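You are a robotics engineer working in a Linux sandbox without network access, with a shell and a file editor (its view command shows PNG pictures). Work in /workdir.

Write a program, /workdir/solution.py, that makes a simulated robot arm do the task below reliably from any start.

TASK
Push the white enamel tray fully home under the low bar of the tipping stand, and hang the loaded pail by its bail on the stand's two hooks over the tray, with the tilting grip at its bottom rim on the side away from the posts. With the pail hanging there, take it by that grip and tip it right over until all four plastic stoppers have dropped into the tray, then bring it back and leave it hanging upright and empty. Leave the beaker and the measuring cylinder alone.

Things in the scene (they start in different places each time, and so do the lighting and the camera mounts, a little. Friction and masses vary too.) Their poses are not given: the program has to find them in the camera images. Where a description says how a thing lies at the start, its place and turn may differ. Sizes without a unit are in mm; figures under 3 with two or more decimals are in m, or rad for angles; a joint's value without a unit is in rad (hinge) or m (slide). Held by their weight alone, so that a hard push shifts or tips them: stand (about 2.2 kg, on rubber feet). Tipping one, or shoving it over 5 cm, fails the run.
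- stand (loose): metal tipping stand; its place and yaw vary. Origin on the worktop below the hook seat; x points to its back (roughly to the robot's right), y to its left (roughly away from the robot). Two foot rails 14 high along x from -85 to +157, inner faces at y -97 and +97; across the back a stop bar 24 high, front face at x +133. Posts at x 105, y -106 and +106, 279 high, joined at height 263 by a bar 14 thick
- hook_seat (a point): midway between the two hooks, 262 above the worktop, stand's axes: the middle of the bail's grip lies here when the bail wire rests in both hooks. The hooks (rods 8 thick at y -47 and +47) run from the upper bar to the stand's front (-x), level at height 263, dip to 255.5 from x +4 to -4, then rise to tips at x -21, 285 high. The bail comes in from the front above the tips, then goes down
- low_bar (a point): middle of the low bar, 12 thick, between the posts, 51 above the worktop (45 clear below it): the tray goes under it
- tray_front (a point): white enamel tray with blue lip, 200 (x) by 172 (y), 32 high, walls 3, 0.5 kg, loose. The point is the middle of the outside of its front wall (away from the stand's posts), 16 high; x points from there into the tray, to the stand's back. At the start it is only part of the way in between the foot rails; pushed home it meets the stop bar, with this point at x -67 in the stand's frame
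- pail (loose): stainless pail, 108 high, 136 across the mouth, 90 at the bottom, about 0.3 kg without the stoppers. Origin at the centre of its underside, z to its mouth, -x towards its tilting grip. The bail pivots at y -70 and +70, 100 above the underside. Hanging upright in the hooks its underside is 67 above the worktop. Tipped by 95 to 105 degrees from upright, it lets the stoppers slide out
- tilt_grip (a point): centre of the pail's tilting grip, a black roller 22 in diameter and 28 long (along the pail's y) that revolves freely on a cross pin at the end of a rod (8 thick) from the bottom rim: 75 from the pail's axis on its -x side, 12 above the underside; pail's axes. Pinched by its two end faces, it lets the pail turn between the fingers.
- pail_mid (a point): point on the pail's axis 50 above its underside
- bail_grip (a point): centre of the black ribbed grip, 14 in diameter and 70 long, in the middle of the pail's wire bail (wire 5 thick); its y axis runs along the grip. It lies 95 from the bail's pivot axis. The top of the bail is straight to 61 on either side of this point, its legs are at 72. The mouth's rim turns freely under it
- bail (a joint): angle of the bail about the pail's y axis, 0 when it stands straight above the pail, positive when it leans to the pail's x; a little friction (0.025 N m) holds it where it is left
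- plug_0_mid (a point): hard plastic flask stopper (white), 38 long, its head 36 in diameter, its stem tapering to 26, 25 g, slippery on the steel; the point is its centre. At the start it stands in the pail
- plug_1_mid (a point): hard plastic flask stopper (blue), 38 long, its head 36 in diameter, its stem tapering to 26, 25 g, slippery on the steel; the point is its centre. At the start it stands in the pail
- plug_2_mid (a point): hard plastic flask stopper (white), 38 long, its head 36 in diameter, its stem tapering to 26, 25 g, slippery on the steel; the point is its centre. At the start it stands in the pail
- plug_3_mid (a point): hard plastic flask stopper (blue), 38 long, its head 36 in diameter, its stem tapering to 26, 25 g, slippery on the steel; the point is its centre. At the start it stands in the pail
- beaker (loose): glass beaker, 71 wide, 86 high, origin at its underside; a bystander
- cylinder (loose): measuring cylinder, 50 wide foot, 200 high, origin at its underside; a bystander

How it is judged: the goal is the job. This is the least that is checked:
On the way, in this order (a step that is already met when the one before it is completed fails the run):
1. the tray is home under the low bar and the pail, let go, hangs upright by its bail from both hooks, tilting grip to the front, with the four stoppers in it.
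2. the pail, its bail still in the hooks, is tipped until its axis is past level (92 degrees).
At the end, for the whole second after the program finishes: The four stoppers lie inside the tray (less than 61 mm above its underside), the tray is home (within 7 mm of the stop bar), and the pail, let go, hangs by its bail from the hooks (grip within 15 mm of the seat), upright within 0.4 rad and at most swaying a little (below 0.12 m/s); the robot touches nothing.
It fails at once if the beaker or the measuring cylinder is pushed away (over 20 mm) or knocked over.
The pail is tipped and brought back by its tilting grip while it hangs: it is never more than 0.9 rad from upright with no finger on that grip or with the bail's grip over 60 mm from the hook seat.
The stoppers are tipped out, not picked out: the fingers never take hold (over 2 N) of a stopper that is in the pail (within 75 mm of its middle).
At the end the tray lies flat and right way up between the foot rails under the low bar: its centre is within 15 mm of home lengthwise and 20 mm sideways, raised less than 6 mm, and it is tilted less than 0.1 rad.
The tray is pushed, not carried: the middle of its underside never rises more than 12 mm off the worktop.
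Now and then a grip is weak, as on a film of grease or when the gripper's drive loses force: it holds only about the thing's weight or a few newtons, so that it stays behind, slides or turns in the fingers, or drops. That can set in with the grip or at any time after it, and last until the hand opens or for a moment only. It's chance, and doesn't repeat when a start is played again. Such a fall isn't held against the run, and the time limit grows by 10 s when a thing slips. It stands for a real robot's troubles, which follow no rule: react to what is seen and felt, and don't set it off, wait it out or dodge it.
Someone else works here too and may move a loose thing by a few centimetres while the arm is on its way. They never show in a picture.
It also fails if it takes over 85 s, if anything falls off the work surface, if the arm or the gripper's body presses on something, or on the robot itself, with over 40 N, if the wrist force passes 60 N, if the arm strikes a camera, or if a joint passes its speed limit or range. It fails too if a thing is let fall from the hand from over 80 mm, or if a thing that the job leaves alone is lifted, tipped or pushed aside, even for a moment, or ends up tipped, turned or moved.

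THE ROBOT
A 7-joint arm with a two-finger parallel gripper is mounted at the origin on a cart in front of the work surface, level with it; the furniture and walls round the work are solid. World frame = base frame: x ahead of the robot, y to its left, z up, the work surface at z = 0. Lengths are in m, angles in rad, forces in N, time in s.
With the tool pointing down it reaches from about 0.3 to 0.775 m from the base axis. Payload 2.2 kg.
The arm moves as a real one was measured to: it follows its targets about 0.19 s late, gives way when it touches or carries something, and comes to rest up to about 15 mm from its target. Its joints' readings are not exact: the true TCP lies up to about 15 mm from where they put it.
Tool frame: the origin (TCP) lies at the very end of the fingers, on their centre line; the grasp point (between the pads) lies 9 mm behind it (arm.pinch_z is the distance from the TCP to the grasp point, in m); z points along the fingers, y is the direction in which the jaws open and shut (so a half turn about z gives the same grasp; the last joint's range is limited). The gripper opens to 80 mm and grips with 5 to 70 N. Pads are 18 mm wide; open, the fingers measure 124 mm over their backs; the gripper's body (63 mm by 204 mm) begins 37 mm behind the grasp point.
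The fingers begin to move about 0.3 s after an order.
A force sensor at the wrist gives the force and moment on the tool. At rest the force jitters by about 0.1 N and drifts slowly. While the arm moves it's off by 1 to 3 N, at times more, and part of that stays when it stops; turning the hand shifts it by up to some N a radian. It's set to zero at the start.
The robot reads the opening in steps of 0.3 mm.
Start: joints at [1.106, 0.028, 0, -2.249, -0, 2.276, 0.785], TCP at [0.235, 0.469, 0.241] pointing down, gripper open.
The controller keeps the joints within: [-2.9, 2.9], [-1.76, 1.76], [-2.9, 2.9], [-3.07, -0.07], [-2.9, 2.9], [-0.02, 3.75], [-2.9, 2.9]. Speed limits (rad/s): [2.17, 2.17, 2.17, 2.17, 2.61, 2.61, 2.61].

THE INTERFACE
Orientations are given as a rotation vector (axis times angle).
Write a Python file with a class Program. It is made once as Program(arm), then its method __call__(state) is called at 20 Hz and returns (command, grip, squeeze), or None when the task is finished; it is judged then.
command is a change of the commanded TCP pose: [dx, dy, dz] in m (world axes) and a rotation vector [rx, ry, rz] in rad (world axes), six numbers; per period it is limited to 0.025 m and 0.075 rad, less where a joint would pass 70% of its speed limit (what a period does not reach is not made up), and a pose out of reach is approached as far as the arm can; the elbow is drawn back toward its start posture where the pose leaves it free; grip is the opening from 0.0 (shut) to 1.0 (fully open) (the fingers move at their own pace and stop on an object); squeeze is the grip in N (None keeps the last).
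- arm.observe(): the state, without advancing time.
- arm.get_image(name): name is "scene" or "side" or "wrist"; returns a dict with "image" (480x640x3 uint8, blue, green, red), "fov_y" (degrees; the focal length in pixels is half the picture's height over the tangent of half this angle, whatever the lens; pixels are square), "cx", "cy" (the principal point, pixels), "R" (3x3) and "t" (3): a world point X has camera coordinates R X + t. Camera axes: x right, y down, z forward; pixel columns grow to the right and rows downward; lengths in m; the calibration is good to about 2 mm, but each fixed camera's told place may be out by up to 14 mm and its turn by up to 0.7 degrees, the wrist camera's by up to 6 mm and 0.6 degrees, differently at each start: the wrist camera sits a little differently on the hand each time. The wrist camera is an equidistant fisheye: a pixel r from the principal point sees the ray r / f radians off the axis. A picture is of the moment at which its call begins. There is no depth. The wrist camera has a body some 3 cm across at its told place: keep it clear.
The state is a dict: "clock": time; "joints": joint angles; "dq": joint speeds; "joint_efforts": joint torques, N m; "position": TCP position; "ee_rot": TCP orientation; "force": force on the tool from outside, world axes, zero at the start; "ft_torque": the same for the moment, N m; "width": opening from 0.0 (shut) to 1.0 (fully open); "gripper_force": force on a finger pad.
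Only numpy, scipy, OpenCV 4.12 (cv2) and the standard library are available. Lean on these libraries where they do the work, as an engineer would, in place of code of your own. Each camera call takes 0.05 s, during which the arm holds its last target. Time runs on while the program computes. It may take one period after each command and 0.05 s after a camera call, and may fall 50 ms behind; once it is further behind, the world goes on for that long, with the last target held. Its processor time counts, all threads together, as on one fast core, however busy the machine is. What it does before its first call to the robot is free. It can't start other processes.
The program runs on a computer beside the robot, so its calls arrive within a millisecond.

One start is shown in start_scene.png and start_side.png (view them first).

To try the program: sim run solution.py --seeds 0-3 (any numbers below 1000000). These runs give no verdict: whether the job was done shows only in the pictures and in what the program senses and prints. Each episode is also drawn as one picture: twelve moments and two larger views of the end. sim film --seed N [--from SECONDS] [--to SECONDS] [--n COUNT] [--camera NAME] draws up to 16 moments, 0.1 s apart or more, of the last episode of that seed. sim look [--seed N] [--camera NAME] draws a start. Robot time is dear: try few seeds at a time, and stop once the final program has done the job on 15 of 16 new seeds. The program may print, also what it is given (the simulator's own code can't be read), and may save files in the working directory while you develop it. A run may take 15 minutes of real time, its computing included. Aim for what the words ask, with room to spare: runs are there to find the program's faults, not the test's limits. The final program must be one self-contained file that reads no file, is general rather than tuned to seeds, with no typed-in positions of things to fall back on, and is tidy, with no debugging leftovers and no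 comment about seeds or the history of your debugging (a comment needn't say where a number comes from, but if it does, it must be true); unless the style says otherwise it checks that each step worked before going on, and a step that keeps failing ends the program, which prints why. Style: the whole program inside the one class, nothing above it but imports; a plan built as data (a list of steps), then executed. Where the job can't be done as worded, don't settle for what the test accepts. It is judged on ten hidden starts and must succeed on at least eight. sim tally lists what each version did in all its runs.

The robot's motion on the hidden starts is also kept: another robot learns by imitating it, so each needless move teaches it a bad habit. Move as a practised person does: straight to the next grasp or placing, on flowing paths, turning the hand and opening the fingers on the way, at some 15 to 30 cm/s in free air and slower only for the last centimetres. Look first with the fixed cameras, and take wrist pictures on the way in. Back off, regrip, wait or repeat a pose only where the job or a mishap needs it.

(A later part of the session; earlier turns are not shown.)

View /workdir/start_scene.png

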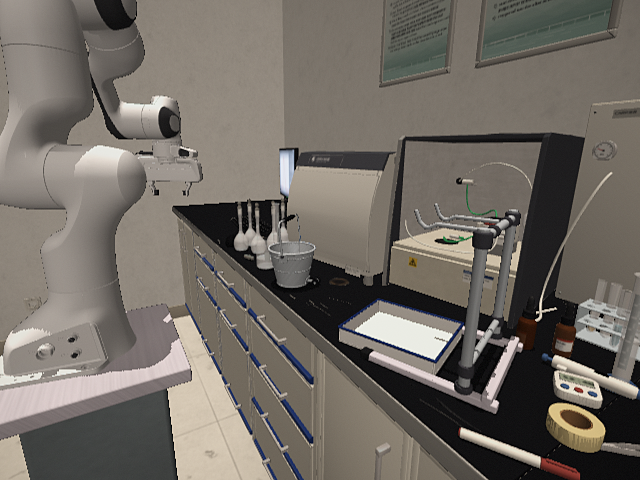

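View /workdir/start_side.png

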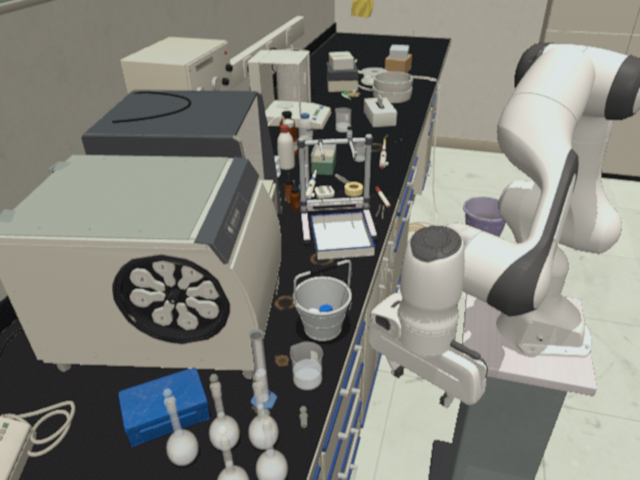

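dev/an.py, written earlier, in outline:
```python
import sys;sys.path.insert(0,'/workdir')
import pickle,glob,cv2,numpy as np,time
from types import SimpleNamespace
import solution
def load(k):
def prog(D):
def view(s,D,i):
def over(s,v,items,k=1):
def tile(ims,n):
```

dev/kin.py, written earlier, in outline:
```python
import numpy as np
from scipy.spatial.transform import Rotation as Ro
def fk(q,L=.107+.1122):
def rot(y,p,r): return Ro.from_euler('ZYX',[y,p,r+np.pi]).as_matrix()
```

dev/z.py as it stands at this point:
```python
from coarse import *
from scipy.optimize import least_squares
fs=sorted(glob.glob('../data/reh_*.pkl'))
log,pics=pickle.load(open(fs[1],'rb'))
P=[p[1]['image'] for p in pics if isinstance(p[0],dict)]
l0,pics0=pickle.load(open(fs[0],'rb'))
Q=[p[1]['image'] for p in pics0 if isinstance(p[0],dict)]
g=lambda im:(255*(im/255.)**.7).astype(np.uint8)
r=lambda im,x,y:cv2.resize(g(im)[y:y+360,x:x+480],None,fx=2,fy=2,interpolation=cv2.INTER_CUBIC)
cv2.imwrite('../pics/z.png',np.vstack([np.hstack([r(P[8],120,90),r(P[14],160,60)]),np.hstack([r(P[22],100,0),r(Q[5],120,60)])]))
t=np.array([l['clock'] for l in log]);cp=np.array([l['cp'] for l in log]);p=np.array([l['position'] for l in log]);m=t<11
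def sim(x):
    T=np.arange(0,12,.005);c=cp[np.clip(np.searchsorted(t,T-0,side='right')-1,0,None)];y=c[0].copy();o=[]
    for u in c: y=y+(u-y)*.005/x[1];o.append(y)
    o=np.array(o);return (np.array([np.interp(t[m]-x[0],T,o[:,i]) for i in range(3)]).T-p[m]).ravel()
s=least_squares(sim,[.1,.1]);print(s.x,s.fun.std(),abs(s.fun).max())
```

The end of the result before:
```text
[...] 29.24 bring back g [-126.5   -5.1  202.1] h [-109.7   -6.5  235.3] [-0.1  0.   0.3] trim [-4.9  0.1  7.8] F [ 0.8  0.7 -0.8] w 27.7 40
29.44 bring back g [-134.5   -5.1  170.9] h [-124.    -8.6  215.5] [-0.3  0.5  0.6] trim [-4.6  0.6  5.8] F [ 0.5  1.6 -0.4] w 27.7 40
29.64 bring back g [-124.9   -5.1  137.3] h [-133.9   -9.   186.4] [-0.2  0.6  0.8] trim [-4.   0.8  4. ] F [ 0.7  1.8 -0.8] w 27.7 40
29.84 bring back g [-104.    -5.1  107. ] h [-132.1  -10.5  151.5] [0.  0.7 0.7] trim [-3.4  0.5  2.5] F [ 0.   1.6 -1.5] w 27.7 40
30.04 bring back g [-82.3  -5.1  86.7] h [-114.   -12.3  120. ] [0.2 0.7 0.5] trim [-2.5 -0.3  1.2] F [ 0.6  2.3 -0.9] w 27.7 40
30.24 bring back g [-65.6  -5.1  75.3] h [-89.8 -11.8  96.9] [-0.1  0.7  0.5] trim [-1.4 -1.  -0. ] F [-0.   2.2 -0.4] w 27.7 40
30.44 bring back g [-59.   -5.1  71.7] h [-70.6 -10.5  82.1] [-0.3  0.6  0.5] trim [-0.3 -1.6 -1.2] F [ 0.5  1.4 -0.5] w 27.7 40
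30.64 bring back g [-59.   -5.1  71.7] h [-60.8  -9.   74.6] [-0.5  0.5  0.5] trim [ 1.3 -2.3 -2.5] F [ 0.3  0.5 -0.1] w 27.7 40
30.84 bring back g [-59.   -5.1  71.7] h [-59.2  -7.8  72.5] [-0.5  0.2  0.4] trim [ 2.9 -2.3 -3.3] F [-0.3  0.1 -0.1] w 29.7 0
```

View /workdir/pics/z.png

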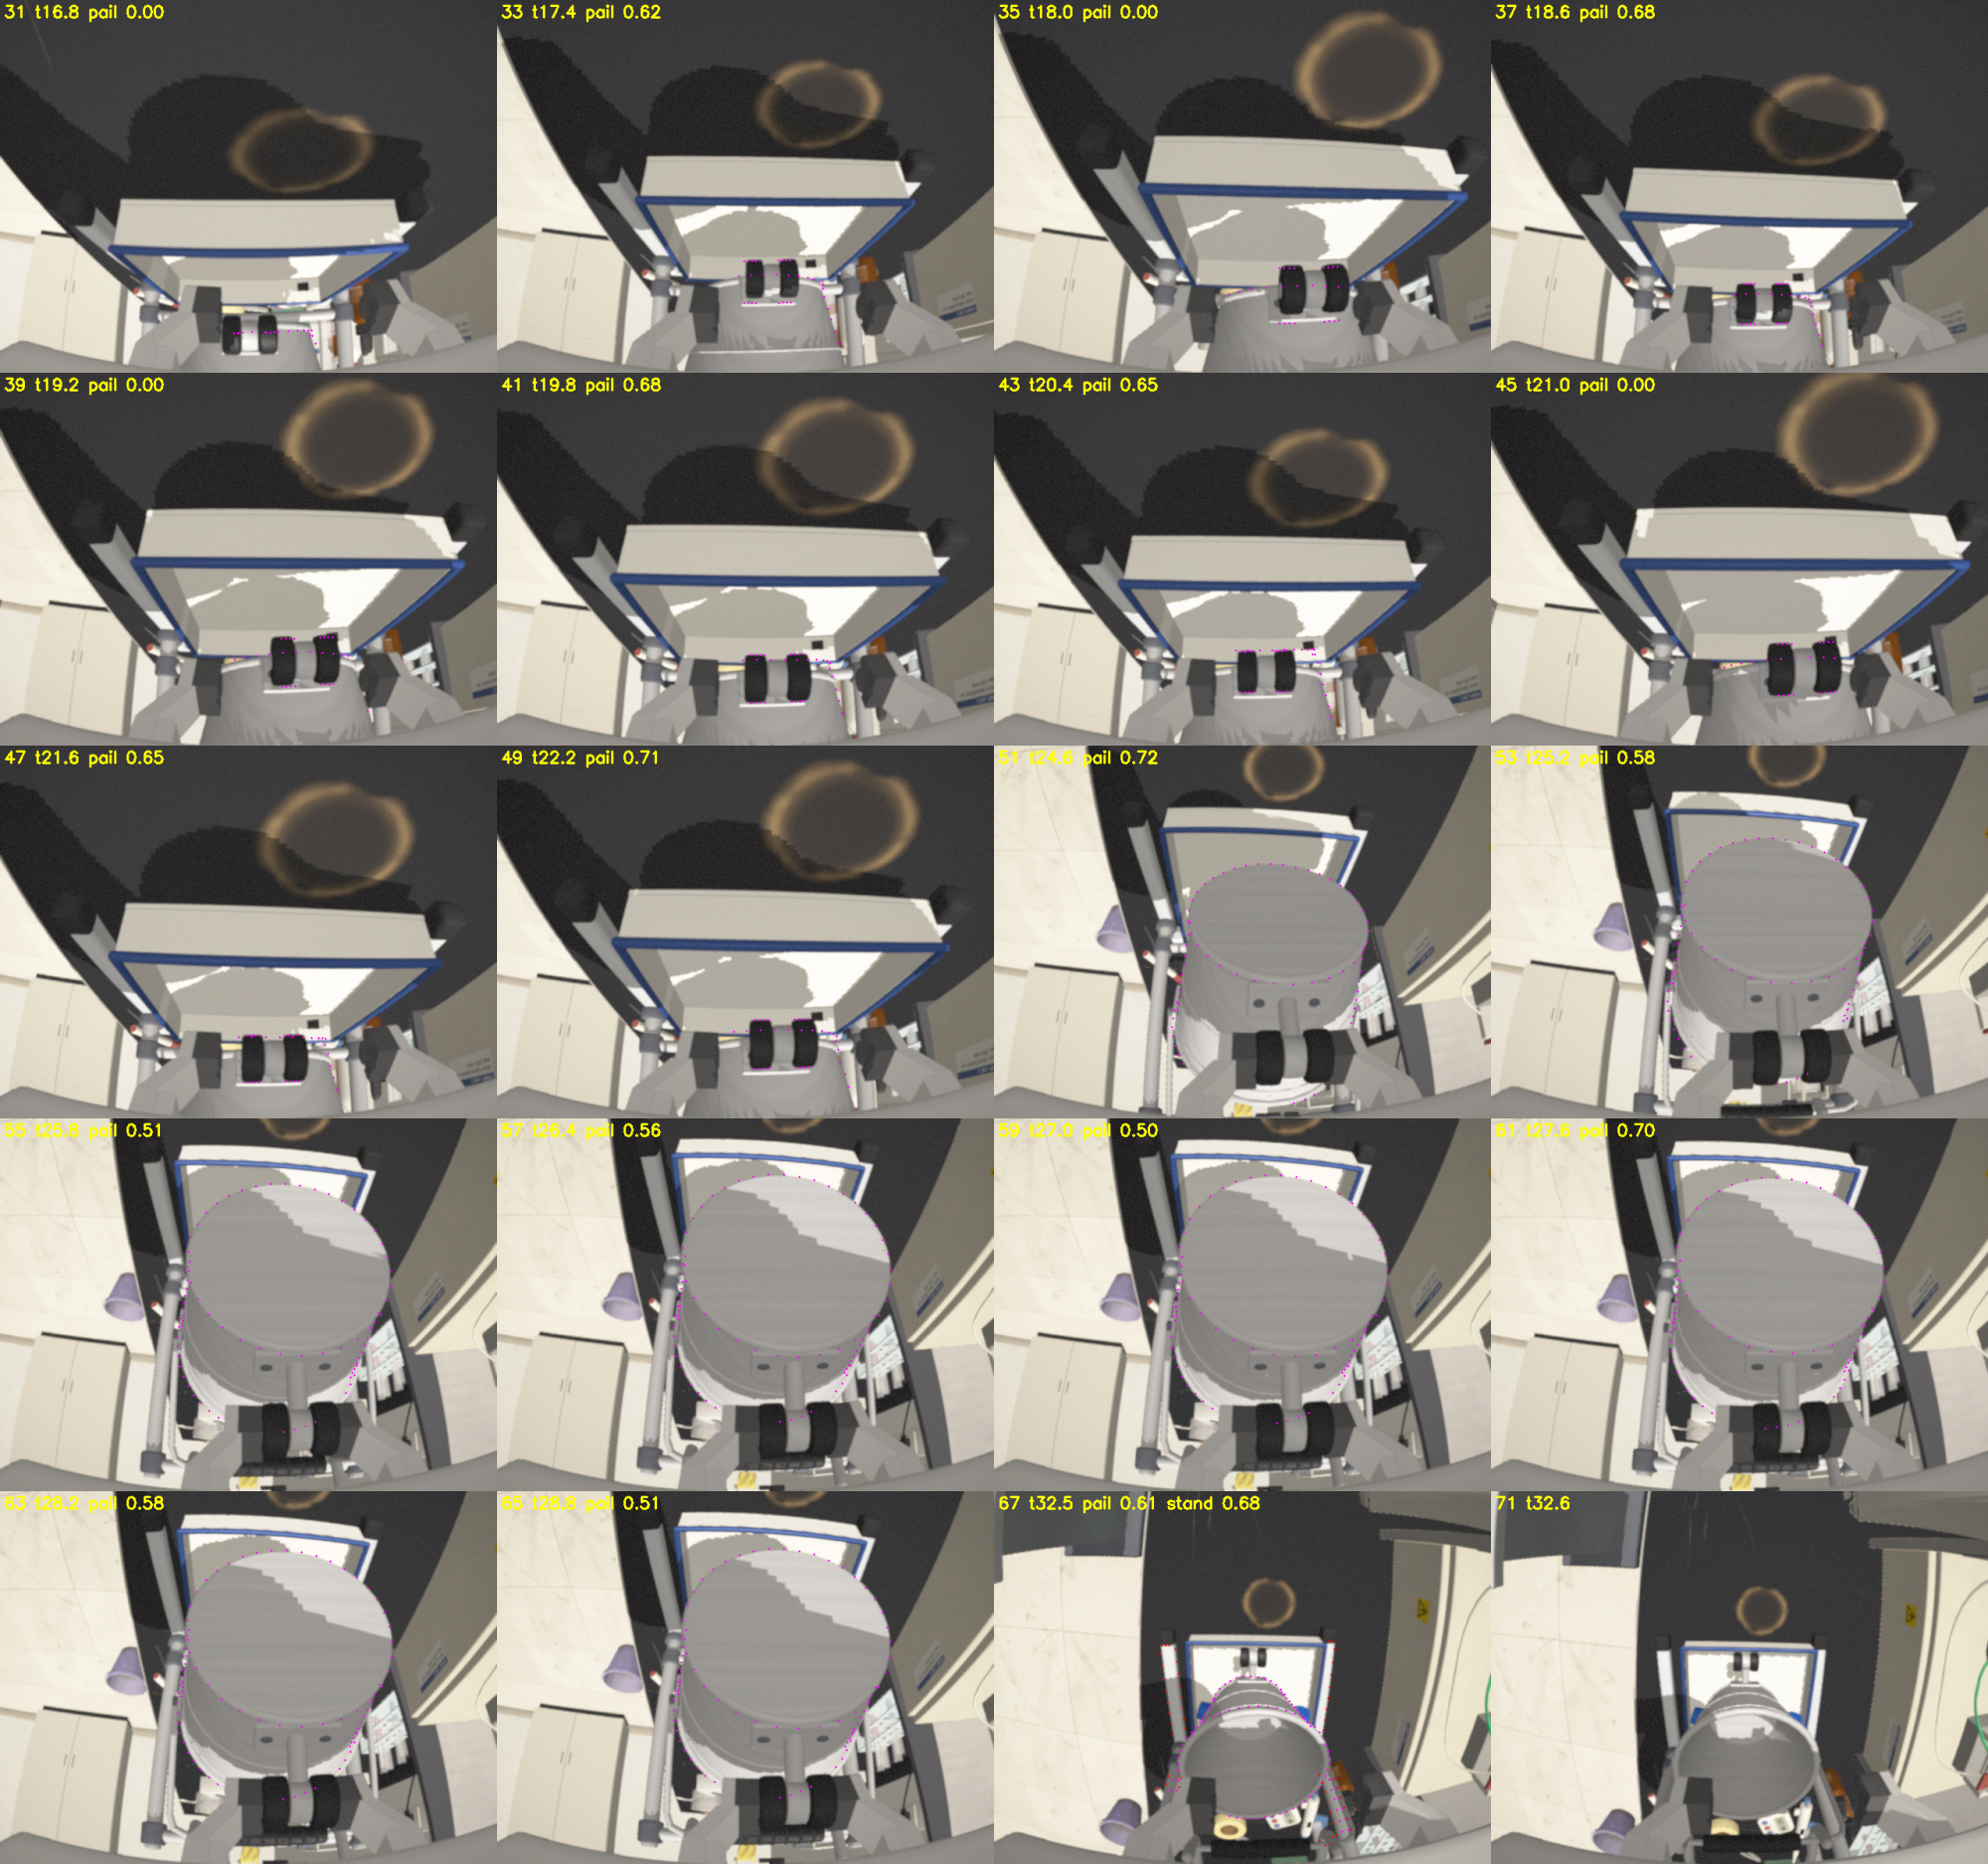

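```bash
cd /workdir; cat > dev/z.py <<'E'
from an import *
D=load('');s=prog(D)
def cr(i,x,y,w=240,h=180):
    v=view(s,D,i);best={}
    for f in D['fits']:
        if f['shot']==i and f['share']>=best.get(f['name'],f)['share']: best[f['name']]=f
    it=[]
    for f in best.values(): s.poses=f['poses'];s.opening=f['opening'];it.append((f['name'],getattr(s,f['model']),f['pose']))
    k=660/w;im=over(s,v,it,k);return im[int(y*k):int(y*k)+495,int(x*k):int(x*k)+660]
cv2.imwrite('../pics/z.png',tile([cr(16,400,230,240),cr(19,240,130,400),cr(24,230,150,240),cr(49,250,320,200),cr(61,220,280,260),cr(15,330,20,300),cr(25,200,100,380),cr(68,200,170,320),cr(12,200,100,320)],3))
# joint lag
from kin import fk
from scipy.spatial.transform import Rotation as Ro
L=D['log'];t=np.array([l['clock'] for l in L]);T=np.array([l['goal']+l['trim'] for l in L]);q=np.array([l['joints'] for l in L]);dq=np.array([l['dq'] for l in L])
for lag in(.1,.15,.19,.22):
  E=[];V=[]
  for i,l in enumerate(L):
    f=lambda tt:np.array([np.interp(tt,t,T[:,k]) for k in range(6)])
    g=f(t[i]-lag);J=fk(q[i],.2104)[2];Jp=np.linalg.pinv(J)
    d=lambda a,b:np.r_[a[:3]-b[:3],Ro.from_matrix(s.turn(a)@s.turn(b).T).as_rotvec()]
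    E.append(d(g,l['hand']));V.append((J,Jp@d(f(t[i]-lag+.05),f(t[i]-lag-.05))/.1,np.linalg.norm(l['force'])))
  ok=[i for i in range(len(L)) if V[i][2]<2 and 'REC' not in L[i]['phase']]
  W=np.array([1,1,1,.2,.2,.2])
  for nm,vel in(('ref',[v[1] for v in V]),('meas',dq)):
    A=np.vstack([W[:,None]*np.c_[V[i][0]*vel[i],V[i][0]*np.tanh(vel[i]/.03)] for i in ok]);b=np.concatenate([W*E[i] for i in ok])
    x=np.linalg.lstsq(A,b,rcond=None)[0];print(lag,nm,'rms %.1f -> %.1f'%(b.std()*1e3,(b-A@x).std()*1e3),'lag ms',x[:7]*1e3,'dead mrad',x[7:]*1e3)
E
cd dev; python3 z.py
```

View /workdir/pics/z.png

```text
0.1 ref rms 10.3 -> 4.5 lag ms [124.4 148.2 116.5 157.3 166.1 156.7 168.7] dead mrad [ 2.7  4.1  2.7  1.6  4.7  3.9 -0.8]
0.1 meas rms 10.3 -> 3.4 lag ms [104.7 142.6 115.8 153.2 155.3 171.5 152.9] dead mrad [ 4.   9.9  5.6  9.1 15.3 15.3 18.7]
0.15 ref rms 7.6 -> 3.8 lag ms [ 80.1 105.5  58.4 113.  120.3 114.1 125.3] dead mrad [2.9 4.2 4.1 2.3 5.8 5.5 0.6]
0.15 meas rms 7.6 -> 2.9 lag ms [ 61.1  97.5  63.3 105.  110.2 123.1 107.4] dead mrad [ 4.3  9.7  5.7  9.  13.7 14.3 16.2]
0.19 ref rms 5.7 -> 3.5 lag ms [44.  70.5 14.4 76.5 83.3 83.1 89. ] dead mrad [2.8 4.4 4.9 2.9 6.7 6.  2. ]
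0.19 meas rms 5.7 -> 2.8 lag ms [25.5 60.3 20.8 66.6 72.5 83.8 69.6] dead mrad [ 4.3  9.5  5.9  8.7 12.8 13.7 14.7]
0.22 ref rms 4.5 -> 3.3 lag ms [ 14.2  41.6 -17.1  47.2  54.1  57.4  60.1] dead mrad [2.9 4.8 5.3 3.4 7.2 6.3 2.9]
0.22 meas rms 4.5 -> 2.8 lag ms [ -1.1  32.2 -10.8  38.2  43.7  54.3  40.9] dead mrad [ 4.2  9.2  6.1  8.4 12.2 13.4 13.7]
```

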